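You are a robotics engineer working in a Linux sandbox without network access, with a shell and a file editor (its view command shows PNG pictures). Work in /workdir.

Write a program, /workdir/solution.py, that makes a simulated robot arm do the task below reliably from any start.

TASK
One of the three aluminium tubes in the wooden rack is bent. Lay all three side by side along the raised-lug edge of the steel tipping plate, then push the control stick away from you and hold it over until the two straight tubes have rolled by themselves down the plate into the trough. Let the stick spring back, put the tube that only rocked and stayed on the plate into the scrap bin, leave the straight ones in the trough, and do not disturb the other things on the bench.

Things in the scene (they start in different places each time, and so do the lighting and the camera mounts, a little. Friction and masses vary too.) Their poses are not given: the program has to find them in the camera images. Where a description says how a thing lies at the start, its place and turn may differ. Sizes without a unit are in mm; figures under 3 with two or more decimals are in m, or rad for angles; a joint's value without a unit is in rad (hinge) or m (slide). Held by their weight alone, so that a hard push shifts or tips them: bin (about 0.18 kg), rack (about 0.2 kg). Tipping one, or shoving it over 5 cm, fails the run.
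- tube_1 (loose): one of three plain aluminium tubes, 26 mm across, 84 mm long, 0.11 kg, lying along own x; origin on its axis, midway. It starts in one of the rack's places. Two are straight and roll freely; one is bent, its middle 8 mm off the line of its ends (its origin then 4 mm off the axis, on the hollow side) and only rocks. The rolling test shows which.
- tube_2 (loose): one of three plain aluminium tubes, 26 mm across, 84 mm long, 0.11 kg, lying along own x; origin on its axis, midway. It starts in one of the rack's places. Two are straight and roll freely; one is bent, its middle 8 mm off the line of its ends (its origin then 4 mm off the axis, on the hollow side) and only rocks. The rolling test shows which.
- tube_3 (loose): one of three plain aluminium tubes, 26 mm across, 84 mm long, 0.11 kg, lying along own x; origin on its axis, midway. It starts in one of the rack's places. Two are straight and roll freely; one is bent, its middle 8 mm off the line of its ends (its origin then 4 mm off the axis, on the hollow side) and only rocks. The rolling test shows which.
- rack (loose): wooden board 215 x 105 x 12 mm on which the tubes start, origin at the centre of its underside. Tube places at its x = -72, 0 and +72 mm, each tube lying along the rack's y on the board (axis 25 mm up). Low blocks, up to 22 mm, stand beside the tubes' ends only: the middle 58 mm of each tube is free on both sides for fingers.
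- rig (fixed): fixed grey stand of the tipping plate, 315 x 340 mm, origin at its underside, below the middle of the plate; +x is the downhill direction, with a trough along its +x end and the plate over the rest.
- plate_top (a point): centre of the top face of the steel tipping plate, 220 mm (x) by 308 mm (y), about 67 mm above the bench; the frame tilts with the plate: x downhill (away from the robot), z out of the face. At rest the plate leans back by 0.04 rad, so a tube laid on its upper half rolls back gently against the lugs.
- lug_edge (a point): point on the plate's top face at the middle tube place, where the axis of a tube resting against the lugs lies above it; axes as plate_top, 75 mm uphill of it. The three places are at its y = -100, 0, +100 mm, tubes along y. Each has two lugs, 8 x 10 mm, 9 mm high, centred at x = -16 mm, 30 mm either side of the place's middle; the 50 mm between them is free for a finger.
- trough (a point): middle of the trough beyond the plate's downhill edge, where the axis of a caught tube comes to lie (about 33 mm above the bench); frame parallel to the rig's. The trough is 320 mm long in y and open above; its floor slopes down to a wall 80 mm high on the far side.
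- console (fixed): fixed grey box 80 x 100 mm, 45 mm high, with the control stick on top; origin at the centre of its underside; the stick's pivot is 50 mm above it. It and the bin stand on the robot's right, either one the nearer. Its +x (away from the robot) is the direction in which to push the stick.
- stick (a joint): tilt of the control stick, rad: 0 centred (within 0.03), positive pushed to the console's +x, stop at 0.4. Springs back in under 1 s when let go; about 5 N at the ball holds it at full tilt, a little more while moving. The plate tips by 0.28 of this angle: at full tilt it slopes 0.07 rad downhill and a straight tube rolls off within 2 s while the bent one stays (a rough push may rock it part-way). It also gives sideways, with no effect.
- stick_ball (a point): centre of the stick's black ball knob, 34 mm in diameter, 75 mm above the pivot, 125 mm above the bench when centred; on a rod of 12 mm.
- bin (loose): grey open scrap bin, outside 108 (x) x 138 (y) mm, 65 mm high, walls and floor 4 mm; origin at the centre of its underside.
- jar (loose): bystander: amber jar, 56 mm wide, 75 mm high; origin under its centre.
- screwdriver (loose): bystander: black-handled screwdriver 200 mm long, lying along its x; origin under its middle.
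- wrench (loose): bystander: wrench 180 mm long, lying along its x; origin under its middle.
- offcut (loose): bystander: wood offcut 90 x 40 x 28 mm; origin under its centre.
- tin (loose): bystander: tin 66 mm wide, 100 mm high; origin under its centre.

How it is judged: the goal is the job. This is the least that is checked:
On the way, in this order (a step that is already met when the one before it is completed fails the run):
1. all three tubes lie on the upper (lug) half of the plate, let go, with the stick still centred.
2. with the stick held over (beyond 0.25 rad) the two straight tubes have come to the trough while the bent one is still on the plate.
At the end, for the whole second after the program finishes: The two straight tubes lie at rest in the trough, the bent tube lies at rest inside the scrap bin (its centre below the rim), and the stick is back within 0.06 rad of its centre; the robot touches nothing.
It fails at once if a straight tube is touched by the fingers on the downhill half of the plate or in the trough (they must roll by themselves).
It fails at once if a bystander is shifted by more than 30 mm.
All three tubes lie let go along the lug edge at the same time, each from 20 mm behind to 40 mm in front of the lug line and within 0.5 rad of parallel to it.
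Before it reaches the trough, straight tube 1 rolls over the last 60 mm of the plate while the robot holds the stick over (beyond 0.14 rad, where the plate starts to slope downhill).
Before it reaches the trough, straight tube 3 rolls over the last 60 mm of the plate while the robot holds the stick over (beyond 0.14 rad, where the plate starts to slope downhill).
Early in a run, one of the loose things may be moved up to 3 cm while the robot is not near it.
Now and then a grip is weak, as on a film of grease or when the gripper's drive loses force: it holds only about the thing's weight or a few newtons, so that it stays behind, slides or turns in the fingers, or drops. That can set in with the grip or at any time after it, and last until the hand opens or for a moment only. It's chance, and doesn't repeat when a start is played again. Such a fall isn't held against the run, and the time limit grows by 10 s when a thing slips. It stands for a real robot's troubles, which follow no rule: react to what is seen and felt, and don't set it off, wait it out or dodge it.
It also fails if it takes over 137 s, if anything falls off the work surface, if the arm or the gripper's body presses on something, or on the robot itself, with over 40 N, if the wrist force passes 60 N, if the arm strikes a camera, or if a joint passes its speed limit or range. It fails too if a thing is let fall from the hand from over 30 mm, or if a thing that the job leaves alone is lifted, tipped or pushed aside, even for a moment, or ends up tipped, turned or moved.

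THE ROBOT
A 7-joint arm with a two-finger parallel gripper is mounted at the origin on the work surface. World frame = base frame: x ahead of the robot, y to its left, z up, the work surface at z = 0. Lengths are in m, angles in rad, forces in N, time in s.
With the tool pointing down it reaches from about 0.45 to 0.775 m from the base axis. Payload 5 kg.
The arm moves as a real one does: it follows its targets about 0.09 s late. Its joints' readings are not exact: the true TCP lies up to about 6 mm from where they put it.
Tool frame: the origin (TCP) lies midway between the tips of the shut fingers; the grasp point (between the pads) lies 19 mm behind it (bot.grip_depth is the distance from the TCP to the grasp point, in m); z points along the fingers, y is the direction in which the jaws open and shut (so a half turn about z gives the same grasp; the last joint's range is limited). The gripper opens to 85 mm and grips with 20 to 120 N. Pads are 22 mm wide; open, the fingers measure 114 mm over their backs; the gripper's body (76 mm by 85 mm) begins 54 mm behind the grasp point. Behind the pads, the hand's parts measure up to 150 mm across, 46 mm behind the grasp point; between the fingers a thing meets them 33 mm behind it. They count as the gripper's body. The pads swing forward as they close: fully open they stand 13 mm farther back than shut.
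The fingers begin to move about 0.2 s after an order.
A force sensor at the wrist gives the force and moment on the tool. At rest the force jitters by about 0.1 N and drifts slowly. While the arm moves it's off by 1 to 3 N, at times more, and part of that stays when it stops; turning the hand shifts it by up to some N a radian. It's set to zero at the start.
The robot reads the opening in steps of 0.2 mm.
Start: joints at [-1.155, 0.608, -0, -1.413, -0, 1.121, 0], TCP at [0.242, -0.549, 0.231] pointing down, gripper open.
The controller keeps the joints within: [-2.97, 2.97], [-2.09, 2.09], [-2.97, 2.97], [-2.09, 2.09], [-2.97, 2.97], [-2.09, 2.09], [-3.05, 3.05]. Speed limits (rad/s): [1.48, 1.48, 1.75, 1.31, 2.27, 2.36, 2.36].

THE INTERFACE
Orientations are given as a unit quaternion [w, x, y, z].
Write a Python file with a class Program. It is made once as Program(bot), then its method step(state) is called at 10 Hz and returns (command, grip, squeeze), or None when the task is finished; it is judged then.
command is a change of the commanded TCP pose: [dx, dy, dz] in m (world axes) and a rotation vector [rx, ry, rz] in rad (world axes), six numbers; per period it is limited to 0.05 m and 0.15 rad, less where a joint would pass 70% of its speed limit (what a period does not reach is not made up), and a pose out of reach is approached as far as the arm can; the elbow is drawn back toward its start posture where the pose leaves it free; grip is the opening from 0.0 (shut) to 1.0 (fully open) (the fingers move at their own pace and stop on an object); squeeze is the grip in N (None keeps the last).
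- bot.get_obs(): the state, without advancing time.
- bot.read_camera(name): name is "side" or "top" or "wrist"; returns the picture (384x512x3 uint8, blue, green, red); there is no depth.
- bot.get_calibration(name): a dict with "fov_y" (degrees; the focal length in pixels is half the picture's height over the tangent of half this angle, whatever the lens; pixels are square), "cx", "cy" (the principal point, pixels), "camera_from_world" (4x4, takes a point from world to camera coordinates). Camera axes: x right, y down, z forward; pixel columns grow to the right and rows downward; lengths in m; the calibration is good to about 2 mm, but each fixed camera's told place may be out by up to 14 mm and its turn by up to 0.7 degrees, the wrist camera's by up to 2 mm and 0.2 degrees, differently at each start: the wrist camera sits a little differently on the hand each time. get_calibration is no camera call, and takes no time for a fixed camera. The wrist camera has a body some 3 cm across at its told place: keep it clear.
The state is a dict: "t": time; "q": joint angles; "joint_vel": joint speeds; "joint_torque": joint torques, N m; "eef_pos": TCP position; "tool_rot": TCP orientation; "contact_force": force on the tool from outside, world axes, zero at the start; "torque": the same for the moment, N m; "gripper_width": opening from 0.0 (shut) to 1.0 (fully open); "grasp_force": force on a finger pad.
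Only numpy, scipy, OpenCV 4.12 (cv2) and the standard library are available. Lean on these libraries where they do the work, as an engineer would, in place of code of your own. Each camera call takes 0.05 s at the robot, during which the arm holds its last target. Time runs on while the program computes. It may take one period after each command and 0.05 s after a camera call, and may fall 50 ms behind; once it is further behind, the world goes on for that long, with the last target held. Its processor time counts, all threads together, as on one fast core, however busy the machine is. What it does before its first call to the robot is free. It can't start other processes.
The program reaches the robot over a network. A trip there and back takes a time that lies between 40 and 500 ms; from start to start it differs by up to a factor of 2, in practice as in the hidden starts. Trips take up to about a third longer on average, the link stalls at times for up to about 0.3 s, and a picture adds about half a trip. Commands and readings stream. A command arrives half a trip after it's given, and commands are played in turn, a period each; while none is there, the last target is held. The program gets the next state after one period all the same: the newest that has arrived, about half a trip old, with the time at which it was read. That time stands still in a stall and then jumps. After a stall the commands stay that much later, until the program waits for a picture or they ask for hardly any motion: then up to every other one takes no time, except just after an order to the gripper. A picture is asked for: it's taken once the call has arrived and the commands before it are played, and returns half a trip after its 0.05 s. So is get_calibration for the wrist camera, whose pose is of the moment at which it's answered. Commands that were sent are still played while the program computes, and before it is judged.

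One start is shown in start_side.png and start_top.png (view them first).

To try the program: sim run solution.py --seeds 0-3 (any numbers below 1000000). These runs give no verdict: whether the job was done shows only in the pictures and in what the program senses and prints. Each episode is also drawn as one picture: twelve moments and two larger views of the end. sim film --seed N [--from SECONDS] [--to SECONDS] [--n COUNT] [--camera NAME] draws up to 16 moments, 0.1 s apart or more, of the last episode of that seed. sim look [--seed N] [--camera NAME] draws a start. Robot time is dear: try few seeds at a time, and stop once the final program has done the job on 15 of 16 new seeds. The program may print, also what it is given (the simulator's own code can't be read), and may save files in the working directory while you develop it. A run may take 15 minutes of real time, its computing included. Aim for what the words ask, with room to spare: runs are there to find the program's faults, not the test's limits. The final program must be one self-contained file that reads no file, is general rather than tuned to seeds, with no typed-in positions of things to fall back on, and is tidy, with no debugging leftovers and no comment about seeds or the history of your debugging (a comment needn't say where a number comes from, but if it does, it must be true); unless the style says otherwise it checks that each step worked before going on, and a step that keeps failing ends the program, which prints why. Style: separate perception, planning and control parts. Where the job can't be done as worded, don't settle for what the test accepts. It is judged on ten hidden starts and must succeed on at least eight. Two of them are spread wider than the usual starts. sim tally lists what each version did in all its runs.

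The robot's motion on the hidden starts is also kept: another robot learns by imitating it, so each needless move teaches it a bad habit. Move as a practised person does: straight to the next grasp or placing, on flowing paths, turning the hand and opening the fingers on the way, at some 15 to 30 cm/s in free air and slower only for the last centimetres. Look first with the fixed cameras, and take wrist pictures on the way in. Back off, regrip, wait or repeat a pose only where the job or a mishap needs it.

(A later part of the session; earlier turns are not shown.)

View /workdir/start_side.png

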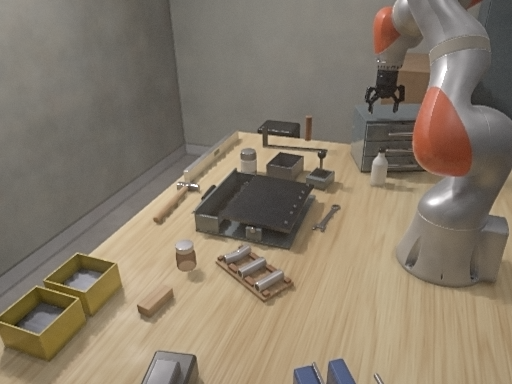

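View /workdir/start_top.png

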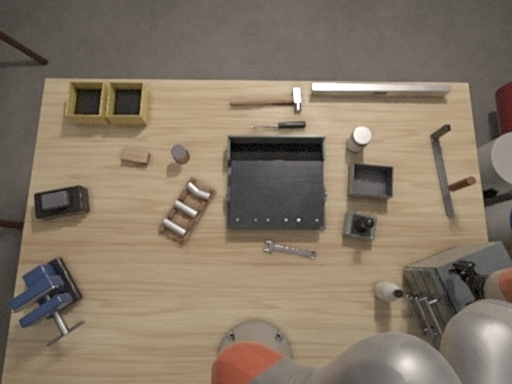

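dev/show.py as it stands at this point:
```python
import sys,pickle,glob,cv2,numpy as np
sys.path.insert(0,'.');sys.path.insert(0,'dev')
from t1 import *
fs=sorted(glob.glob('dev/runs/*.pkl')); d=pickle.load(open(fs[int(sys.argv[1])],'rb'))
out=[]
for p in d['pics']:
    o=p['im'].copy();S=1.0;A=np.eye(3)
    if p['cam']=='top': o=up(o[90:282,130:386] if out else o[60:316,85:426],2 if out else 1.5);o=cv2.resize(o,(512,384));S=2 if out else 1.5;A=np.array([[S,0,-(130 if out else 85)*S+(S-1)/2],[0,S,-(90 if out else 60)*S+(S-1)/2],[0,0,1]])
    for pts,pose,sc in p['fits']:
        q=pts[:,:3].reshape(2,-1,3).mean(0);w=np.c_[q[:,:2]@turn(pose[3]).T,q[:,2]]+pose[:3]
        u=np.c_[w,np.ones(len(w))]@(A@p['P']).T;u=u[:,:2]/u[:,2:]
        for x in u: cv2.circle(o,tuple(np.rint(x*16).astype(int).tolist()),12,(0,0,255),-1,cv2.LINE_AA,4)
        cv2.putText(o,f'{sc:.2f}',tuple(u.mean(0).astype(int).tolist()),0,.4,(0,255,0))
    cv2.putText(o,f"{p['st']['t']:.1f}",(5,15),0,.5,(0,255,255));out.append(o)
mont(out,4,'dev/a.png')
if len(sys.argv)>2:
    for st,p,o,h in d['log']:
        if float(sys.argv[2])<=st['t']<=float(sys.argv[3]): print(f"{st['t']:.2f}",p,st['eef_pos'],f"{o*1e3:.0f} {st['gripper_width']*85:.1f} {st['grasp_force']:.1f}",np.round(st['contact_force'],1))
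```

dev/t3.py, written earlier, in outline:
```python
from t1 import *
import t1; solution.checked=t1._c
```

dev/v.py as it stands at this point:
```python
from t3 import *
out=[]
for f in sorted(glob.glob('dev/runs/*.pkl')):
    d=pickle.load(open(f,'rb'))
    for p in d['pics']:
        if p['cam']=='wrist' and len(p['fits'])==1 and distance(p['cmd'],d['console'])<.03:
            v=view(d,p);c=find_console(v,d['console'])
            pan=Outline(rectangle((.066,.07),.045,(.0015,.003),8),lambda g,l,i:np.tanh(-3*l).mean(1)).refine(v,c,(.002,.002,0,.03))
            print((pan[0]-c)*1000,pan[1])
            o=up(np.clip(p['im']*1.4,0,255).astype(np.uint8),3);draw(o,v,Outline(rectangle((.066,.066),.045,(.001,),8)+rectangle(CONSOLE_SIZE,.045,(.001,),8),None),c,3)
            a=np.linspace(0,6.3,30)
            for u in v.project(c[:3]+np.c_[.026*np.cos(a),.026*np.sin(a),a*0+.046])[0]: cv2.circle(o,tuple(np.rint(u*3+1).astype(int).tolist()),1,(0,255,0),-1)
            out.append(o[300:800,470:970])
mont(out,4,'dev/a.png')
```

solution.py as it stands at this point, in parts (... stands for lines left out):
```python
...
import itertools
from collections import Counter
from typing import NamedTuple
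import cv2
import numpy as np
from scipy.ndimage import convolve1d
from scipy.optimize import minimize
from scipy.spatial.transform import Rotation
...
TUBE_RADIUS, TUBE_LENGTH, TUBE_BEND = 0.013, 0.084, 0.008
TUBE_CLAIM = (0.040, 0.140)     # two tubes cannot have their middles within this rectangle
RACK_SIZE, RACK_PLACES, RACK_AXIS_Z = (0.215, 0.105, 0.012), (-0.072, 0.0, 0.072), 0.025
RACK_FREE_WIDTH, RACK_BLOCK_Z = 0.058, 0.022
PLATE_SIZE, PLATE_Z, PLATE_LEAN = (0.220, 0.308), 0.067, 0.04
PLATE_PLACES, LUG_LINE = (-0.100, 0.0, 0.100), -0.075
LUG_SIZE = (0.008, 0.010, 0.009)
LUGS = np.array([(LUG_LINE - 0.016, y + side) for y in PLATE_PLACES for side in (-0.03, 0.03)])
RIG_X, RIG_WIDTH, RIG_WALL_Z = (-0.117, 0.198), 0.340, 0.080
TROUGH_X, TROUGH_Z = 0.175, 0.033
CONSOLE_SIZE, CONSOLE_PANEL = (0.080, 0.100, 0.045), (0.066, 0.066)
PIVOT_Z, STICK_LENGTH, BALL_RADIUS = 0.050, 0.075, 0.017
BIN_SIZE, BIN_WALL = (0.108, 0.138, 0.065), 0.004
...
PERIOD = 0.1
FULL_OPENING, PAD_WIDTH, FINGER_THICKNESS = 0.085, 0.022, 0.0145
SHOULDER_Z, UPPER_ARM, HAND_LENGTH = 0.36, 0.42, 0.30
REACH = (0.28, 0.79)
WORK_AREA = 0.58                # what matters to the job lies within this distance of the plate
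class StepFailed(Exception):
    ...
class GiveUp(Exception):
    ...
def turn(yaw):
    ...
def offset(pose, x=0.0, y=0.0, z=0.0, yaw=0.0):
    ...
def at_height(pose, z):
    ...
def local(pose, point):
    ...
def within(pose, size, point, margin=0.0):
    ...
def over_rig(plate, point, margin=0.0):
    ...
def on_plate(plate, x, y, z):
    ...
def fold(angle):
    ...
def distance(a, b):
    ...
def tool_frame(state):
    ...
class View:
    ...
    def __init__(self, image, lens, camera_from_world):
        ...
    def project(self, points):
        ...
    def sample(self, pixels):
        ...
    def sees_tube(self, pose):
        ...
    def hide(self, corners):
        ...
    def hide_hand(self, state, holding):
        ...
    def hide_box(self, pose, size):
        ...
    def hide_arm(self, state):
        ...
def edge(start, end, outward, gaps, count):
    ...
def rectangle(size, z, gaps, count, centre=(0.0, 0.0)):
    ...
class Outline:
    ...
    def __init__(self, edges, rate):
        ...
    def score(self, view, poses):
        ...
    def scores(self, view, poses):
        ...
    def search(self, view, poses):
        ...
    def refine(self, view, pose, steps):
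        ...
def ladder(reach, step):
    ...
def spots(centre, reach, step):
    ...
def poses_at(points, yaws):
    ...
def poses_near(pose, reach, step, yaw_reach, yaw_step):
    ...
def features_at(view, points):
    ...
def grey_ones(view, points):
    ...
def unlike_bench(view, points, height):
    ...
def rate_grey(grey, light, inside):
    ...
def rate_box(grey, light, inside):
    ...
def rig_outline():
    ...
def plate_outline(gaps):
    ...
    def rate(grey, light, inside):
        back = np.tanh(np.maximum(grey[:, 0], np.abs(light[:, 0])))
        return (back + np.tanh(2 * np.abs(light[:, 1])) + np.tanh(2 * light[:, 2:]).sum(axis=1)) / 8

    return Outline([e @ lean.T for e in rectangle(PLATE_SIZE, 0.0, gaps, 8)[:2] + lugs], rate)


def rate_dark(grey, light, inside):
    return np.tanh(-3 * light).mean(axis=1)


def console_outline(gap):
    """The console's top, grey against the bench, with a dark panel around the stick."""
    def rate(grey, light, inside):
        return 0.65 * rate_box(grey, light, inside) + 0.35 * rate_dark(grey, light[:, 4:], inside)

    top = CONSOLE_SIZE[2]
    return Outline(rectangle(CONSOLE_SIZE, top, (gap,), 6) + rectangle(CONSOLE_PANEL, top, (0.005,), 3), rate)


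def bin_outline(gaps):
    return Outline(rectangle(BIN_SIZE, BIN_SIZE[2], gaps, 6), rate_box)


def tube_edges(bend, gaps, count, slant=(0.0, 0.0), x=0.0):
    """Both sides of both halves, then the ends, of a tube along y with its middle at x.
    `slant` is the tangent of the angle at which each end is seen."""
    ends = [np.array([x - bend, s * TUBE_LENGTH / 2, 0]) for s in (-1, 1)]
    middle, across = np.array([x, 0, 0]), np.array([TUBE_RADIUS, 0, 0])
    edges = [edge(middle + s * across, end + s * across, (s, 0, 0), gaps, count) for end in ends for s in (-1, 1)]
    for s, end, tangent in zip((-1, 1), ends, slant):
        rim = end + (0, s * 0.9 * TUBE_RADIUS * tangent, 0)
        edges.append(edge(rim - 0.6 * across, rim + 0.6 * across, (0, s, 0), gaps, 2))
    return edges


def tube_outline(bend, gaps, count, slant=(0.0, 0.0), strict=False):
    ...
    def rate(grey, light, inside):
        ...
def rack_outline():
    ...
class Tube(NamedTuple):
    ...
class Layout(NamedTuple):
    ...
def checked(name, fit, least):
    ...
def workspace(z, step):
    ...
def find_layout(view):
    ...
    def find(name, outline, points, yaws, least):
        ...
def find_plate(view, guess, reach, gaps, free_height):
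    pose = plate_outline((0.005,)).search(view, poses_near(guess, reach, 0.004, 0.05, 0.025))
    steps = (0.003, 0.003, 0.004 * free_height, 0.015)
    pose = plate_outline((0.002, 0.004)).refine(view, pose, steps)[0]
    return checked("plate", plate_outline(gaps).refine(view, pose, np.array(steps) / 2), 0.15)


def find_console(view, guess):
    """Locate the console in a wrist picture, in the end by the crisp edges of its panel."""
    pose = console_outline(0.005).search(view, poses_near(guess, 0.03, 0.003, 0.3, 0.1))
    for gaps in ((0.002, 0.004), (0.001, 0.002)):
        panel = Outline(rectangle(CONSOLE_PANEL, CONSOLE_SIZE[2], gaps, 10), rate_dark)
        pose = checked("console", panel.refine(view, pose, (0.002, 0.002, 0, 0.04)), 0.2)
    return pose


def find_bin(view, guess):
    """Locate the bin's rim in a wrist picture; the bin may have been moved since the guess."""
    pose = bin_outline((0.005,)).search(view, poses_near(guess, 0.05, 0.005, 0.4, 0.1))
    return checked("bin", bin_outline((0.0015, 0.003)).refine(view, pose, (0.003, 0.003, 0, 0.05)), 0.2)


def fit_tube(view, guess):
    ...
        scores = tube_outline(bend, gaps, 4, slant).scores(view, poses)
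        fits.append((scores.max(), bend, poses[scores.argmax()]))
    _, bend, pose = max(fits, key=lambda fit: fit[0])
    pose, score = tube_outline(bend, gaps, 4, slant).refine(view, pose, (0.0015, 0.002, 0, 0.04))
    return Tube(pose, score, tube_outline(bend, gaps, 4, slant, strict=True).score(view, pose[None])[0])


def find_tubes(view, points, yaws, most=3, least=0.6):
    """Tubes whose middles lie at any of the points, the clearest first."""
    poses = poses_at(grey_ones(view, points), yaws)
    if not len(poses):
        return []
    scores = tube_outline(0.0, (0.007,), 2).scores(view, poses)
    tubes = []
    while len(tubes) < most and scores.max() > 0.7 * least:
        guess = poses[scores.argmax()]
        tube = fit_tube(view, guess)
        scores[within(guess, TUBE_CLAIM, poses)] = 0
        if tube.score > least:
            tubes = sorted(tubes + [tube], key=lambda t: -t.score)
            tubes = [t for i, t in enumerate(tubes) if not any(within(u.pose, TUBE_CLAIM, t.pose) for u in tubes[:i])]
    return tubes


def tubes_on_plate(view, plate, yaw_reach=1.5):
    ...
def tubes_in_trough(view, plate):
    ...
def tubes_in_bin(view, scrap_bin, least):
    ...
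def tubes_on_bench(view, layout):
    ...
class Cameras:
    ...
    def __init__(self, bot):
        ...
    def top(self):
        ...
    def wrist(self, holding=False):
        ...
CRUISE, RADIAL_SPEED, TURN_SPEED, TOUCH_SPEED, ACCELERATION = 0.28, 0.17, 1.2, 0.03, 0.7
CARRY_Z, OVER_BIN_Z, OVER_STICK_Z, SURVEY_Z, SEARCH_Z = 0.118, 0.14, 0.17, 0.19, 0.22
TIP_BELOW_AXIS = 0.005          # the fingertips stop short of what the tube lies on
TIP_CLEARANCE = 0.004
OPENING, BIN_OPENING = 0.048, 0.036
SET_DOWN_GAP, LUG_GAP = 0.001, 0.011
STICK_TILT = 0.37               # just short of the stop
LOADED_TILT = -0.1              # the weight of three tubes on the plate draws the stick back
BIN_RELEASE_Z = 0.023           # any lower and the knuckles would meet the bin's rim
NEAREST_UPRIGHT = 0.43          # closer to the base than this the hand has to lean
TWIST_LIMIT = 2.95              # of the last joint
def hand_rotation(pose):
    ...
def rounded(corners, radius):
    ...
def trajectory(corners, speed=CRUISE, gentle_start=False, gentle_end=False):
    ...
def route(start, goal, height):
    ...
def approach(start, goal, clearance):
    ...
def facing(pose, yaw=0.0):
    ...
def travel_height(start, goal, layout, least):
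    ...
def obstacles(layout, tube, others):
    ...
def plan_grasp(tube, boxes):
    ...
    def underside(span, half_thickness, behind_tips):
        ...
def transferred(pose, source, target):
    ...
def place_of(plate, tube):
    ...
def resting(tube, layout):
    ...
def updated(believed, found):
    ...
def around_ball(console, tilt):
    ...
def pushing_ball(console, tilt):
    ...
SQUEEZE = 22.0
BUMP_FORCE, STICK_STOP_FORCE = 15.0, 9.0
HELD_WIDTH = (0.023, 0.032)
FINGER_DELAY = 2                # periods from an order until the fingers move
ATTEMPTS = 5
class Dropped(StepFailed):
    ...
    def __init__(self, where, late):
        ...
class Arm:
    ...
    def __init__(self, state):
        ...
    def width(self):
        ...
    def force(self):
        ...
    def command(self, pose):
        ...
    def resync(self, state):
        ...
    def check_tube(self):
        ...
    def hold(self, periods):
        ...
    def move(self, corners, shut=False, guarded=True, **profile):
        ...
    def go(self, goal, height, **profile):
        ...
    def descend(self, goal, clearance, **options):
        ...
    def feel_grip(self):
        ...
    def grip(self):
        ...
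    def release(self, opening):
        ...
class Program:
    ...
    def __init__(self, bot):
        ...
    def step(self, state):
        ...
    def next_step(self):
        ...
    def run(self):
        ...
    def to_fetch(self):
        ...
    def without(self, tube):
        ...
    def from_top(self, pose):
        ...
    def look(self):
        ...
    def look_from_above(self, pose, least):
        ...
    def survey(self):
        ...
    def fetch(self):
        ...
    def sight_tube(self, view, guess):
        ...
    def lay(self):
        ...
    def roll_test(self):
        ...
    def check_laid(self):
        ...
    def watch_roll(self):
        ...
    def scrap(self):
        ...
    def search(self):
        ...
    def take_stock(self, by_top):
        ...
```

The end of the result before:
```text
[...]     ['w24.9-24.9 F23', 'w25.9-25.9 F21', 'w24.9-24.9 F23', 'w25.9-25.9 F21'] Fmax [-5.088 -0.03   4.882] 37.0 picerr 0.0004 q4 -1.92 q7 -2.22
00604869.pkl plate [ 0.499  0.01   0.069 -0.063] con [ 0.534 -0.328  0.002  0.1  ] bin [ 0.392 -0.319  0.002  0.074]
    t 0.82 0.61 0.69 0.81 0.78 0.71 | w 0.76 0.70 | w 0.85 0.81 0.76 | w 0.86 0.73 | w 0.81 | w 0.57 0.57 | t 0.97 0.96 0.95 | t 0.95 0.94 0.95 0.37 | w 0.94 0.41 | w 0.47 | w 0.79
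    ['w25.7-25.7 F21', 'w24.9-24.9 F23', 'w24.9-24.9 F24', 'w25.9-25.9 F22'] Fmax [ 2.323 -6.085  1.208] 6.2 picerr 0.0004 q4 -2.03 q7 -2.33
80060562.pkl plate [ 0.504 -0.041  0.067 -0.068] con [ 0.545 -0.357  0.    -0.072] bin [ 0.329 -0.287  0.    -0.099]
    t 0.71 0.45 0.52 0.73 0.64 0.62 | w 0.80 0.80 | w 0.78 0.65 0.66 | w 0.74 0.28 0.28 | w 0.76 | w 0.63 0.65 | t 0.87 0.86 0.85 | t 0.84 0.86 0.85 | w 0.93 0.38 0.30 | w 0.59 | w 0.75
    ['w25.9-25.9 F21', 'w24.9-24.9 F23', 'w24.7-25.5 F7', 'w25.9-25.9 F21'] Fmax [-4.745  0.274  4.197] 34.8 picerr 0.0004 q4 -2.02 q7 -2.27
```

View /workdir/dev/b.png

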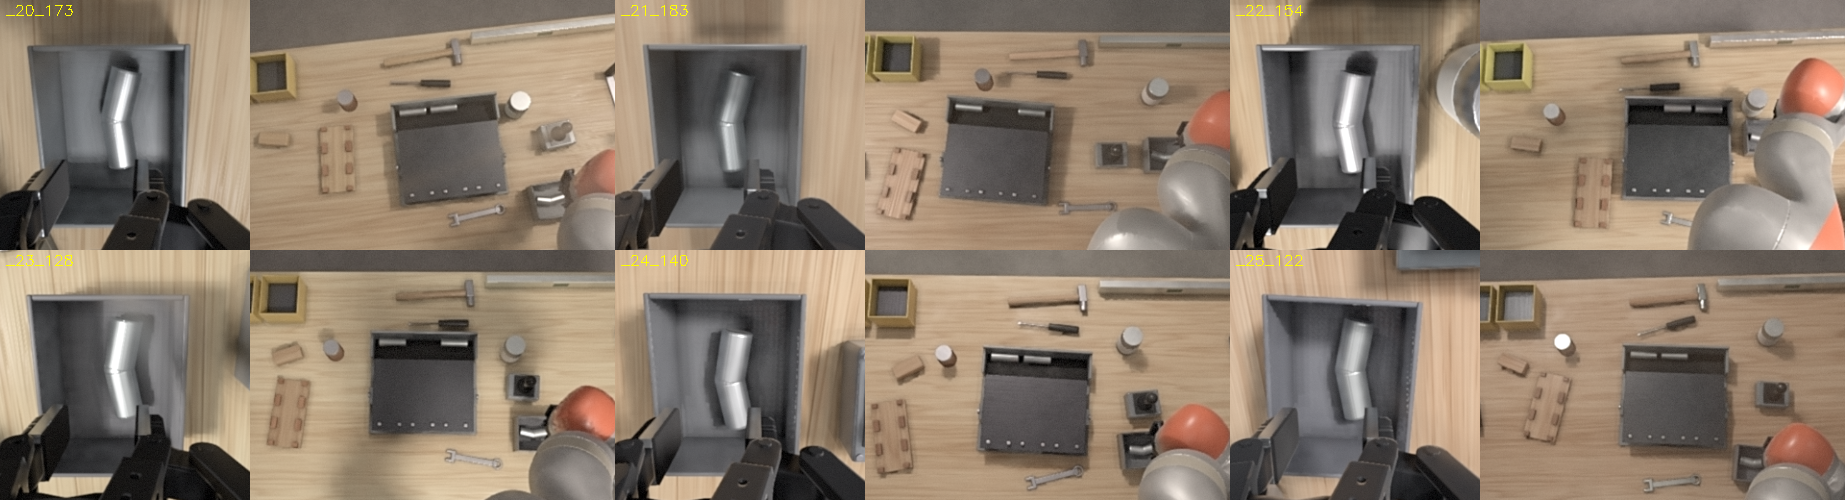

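```bash
cd /workdir; python3 dev/show.py 5 23.5 29.5 | awk 'NR%2==0'; echo; python3 dev/show.py 0 31.5 38.5 | awk 'NR%2==0'; python3 dev/v.py
```

View /workdir/dev/a.png

```text
24.02 [ 0.4581  0.3858  0.1055 -0.2332] [0.4567 0.3867 0.118 ] 48 47.9 0.0 [-0.2 -0.1  0.1]
24.20 [ 0.4598  0.3846  0.0729 -0.2044] [0.4568 0.3866 0.1178] 48 47.9 0.0 [-0.4 -0.1  0.2]
24.43 [ 0.4602  0.3844  0.0426 -0.1975] [0.4577 0.3862 0.1098] 48 47.9 0.0 [ 0.2  0.6 -0.3]
24.62 [ 0.4602  0.3844  0.0271 -0.1973] [0.4592 0.3853 0.0909] 48 47.9 0.0 [0.6 1.1 0.3]
24.81 [ 0.4602  0.3844  0.0206 -0.1973] [0.4601 0.3845 0.0578] 0 47.9 0.0 [ 0.   0.4 -0.9]
25.03 [ 0.4602  0.3844  0.0201 -0.1973] [0.4602 0.3843 0.0328] 0 47.9 0.0 [ 0.1 -0.1 -0.7]
25.22 [ 0.4602  0.3844  0.0201 -0.1973] [0.4602 0.3843 0.0232] 0 47.9 0.0 [-0.4  0.8 -0.2]
25.43 [ 0.4602  0.3844  0.0201 -0.1973] [0.4602 0.3843 0.0202] 0 37.3 0.0 [ 0.   0.5 -0.3]
25.63 [ 0.4602  0.3844  0.0232 -0.1973] [0.4603 0.3844 0.0202] 0 24.9 23.5 [-0.5  0.1  2.6]
25.82 [ 0.4602  0.3844  0.0355 -0.1973] [0.4603 0.3844 0.0202] 0 24.9 23.5 [-0.8  0.4  2.9]
26.01 [ 0.4602  0.3829  0.0626 -0.1967] [0.4602 0.3843 0.0208] 0 24.9 23.2 [ 0.1  0.4 -1.4]
26.23 [ 0.4594  0.3641  0.1005 -0.1892] [0.4602 0.3843 0.0289] 0 24.9 23.2 [-0.3 -0.3 -1.3]
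26.43 [ 0.4576  0.318   0.1171 -0.1706] [0.4601 0.3838 0.0494] 0 24.9 22.8 [ 0.1  0.4 -2.1]
26.63 [ 0.4554  0.2632  0.118  -0.1486] [0.4599 0.3745 0.085 ] 0 24.7 27.1 [-0.1  1.1 -1.3]
26.78 [ 0.4531  0.2083  0.118  -0.1265] [0.4591 0.3508 0.1079] 0 24.7 27.1 [-1.1  1.7  0.7]
27.01 [ 0.4509  0.1534  0.118  -0.1044] [0.4569 0.2934 0.1178] 0 24.7 27.1 [-0.6  0.6 -1. ]
27.23 [ 0.4488  0.1001  0.1147 -0.083 ] [0.4544 0.2316 0.118 ] 0 24.7 27.1 [-0.8  0.8 -1.7]
27.37 [ 0.4475  0.0677  0.0985 -0.0699] [0.4529 0.195  0.118 ] 0 24.7 27.1 [ 0.   0.3 -0.8]
27.63 [ 0.4473  0.0629  0.0815 -0.068 ] [0.45   0.1223 0.1168] 0 24.7 27.1 [-0.6  0.8 -0.3]
27.82 [ 0.4473  0.0629  0.0741 -0.068 ] [0.4483 0.0811 0.1077] 0 24.7 27.1 [-1.2 -2.4  0. ]
28.00 [ 0.4473  0.0629  0.0735 -0.068 ] [0.4474 0.0646 0.0908] 48 24.7 27.1 [-0.1 -1.  -1.5]
28.18 [ 0.4473  0.0629  0.0735 -0.068 ] [0.4472 0.0629 0.0785] 48 24.7 27.1 [-0.   0.2 -1.3]
28.39 [ 0.4473  0.0629  0.0767 -0.068 ] [0.4473 0.0629 0.0738] 48 24.7 27.7 [-1.2  0.4  4.8]
28.63 [ 0.4473  0.0629  0.0893 -0.068 ] [0.4473 0.0629 0.0735] 48 36.7 0.0 [-0.2  0.5 -0.1]
28.83 [ 0.4477  0.0611  0.1171 -0.0681] [0.4472 0.0629 0.0747] 48 47.9 0.0 [ 0.4  0.7 -0.1]
29.02 [ 0.4519  0.041   0.1545 -0.0694] [0.4472 0.0629 0.0825] 48 47.9 0.0 [-0.  -0.  -0.5]
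29.22 [ 0.4618 -0.0062  0.1694 -0.0723] [0.4473 0.0625 0.1012] 48 47.9 0.0 [-0.6  1.4 -0.9]
29.43 [ 0.4733 -0.0605  0.17   -0.0757] [0.4498 0.0519 0.1394] 48 47.9 0.0 [-0.3  2.1  1.2]

31.66 [ 0.555  -0.4266  0.17    0.0555] [ 0.5419 -0.3681  0.17  ] 48 47.9 0.0 [ 0.2 -0.3  0.9]
32.50 [ 0.5575 -0.4267  0.1668  0.0683] [ 0.555  -0.4266  0.17  ] 48 47.9 0.0 [-0.1  0.6  0.2]
32.66 [ 0.5633 -0.4268  0.1462  0.0985] [ 0.555  -0.4266  0.17  ] 48 47.9 0.0 [-0.   0.7  0.5]
32.93 [ 0.5644 -0.4269  0.1242  0.1042] [ 0.5552 -0.4266  0.1699] 48 47.9 0.0 [-0.1  0.5  0.3]
33.07 [ 0.5644 -0.4269  0.1133  0.1043] [ 0.5567 -0.4267  0.168 ] 48 47.9 0.0 [-0.4  0.7  0.2]
33.31 [ 0.5644 -0.4269  0.1105  0.1043] [ 0.563  -0.4269  0.1475] 48 47.9 0.0 [ 1.   0.8 -0.7]
33.53 [ 0.5668 -0.4266  0.1105  0.1043] [ 0.5643 -0.4268  0.1234] 48 47.9 0.0 [-0.   0.7 -0.6]
33.74 [ 0.5733 -0.4259  0.1105  0.1043] [ 0.5644 -0.4268  0.1129] 48 47.9 0.0 [ 0.6  0.3 -0.1]
33.93 [ 0.5784 -0.4254  0.1105  0.1043] [ 0.5645 -0.4268  0.1105] 48 47.9 0.0 [0.2 0.5 0.2]
34.08 [ 0.5793 -0.4253  0.1105  0.1043] [ 0.5661 -0.4267  0.1105] 48 47.9 0.5 [-1.2  0.4  0.9]
34.98 [ 0.5843 -0.4248  0.1105  0.1043] [ 0.5787 -0.4255  0.1106] 48 47.9 1.2 [-2.4  0.1  2.8]
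34.98 [ 0.5907 -0.4241  0.1105  0.1043] [ 0.5787 -0.4255  0.1106] 48 47.9 1.2 [-2.4  0.1  2.8]
35.39 [ 0.5971 -0.4235  0.1105  0.1043] [ 0.5791 -0.4254  0.1106] 48 47.9 1.3 [-2.3  0.1  3.2]
35.58 [ 0.6033 -0.4228  0.1105  0.1043] [ 0.581  -0.4253  0.1106] 48 47.9 1.7 [-3.7  0.7  3.5]
35.75 [ 0.6058 -0.4225  0.1105  0.1043] [ 0.5861 -0.4247  0.1106] 48 47.9 2.1 [-4.2  0.1  4.4]
35.98 [ 0.6058 -0.4225  0.1105  0.1043] [ 0.5935 -0.424   0.1106] 48 47.9 2.6 [-5.3 -0.2  3.2]
36.17 [ 0.6058 -0.4225  0.1105  0.1043] [ 0.5994 -0.4233  0.1103] 48 47.9 3.4 [-6.7  0.2 -2.9]
36.34 [ 0.6058 -0.4225  0.1105  0.1043] [ 0.6032 -0.4227  0.1098] 48 47.9 7.4 [-14.8  -1.6  -6.4]
36.52 [ 0.6058 -0.4225  0.1105  0.1043] [ 0.604  -0.4227  0.1096] 48 47.9 9.2 [-18.5  -1.4  -6.1]
36.78 [ 0.6058 -0.4225  0.1105  0.1043] [ 0.604  -0.4228  0.1096] 48 47.9 9.2 [-18.7  -1.9  -6.5]
36.95 [ 0.6058 -0.4225  0.1105  0.1043] [ 0.604  -0.4228  0.1097] 48 47.9 9.1 [-18.8  -1.6  -3. ]
37.17 [ 0.6058 -0.4225  0.1105  0.1043] [ 0.6041 -0.4228  0.1099] 48 47.9 9.2 [-18.5  -1.5  -1.6]
38.11 [ 0.6017 -0.423   0.1105  0.1043] [ 0.6041 -0.4228  0.1099] 48 47.9 9.2 [-18.7  -1.3  -1.6]
38.31 [ 0.5888 -0.4243  0.1105  0.1043] [ 0.6041 -0.4228  0.1099] 48 47.9 9.2 [-18.6  -1.6  -1.8]
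Traceback (most recent call last):
  File "/workdir/dev/v.py", line 14, in <module>
    mont(out,4,'dev/a.png')
    ~~~~^^^^^^^^^^^^^^^^^^^
  File "/workdir/dev/t1.py", line 15, in mont
    im=im+[im[0]*0]*(-len(im)%n); cv2.imwrite(f,np.vstack([np.hstack(im[i:i+n]) for i in range(0,len(im),n)]))
           ~~^^^
IndexError: list index out of range
```

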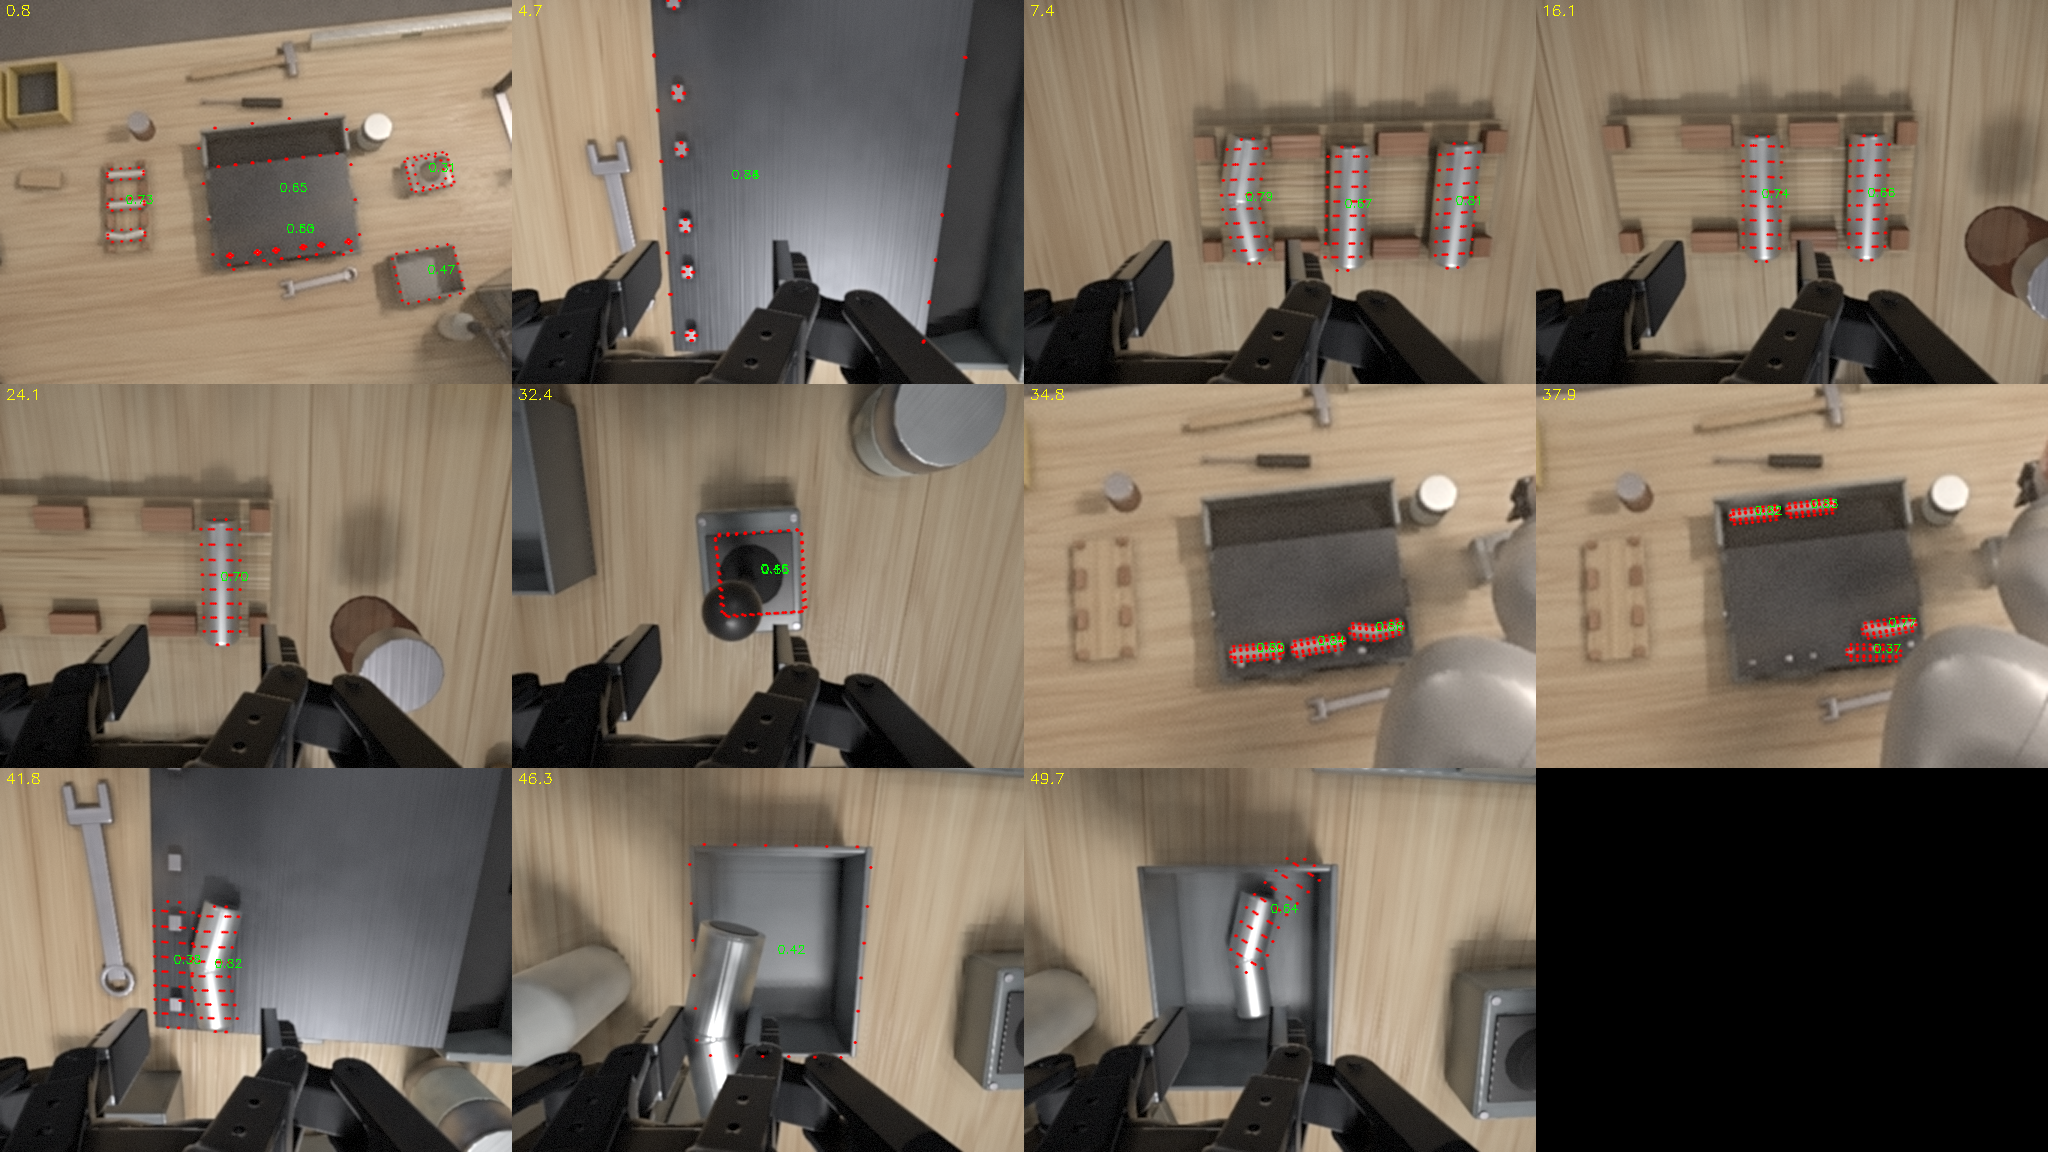

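```bash
cd /workdir; python3 - <<'E'
s=open('solution.py').read()
def rep(a,b):
    global s
    assert s.count(a)==1,(s.count(a),a)
    s=s.replace(a,b)
i=s.index("def rate_dark");j=s.index("def bin_outline")
s=s[:i]+'''def console_outline(gap):
    """The console's top, grey against the bench, with a dark panel around the stick."""
    def rate(grey, light, inside):
        return 0.65 * rate_box(grey, light, inside) + 0.35 * np.tanh(-3 * light[:, 4:]).mean(axis=1)

    top = CONSOLE_SIZE[2]
    return Outline(rectangle(CONSOLE_SIZE, top, (gap,), 6) + rectangle(CONSOLE_PANEL, top, (0.005,), 3), rate)


def panel_outline(gaps):
    """The console from close by: its panel's crisp edges, which have no wood on either side."""
    def rate(grey, light, inside):
        panel = np.tanh(-3 * light[:, 4:]) - np.abs(grey[:, 4:])
        return 0.7 * panel.mean(axis=1) + 0.3 * rate_grey(grey[:, :4], light, inside)

    top = CONSOLE_SIZE[2]
    return Outline(rectangle(CONSOLE_SIZE, top, (0.005,), 6) + rectangle(CONSOLE_PANEL, top, gaps, 8), rate)


'''+s[j:]
i=s.index("def find_console");j=s.index("def find_bin")
s=s[:i]+'''def find_console(view, guess):
    """Locate the console in a wrist picture."""
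    pose = panel_outline((0.003,)).search(view, poses_near(guess, 0.03, 0.0025, 0.3, 0.075))
    return checked("console", panel_outline((0.001, 0.002)).refine(view, pose, (0.002, 0.002, 0, 0.04)), 0.2)


'''+s[j:]
rep("most=3, least=0.6","most=3, least=0.53")
open('solution.py','w').write(s)
E
cat > dev/v.py <<'E'
from t3 import *
out=[]
for f in sorted(glob.glob('dev/runs/*.pkl')+glob.glob('dev/old/*.pkl')):
    d=pickle.load(open(f,'rb'))
    for p in d['pics']:
        if p['cam']=='wrist' and p['cmd'][2]<.18 and distance(p['cmd'],d['console'])<.03:
            v=view(d,p);t=time.process_time();c=find_console(v,d['console']+(.012,-.01,0,.1));t=time.process_time()-t
            print(round(panel_outline((.001,.002)).score(v,c[None])[0],2),round(t,2),end=' | ')
            o=up(np.clip(p['im']*1.4,0,255).astype(np.uint8),2);draw(o,v,Outline(rectangle((.066,.066),.045,(.001,),8),None),c,2)
            out.append(o[200:530,320:650])
mont(out,5,'dev/a.png')
E
OMP_NUM_THREADS=1 python3 dev/v.py
```

View /workdir/dev/a.png

```text
0.65 0.02 | 0.7 0.02 | 0.66 0.02 | 0.58 0.02 | 0.74 0.02 | 0.59 0.02 | 0.59 0.02 | 0.68 0.02 | 0.62 0.02 | 0.61 0.02 | 0.63 0.02 | 0.65 0.02 | 0.62 0.02 | 0.59 0.02 | 0.66 0.02 |
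```

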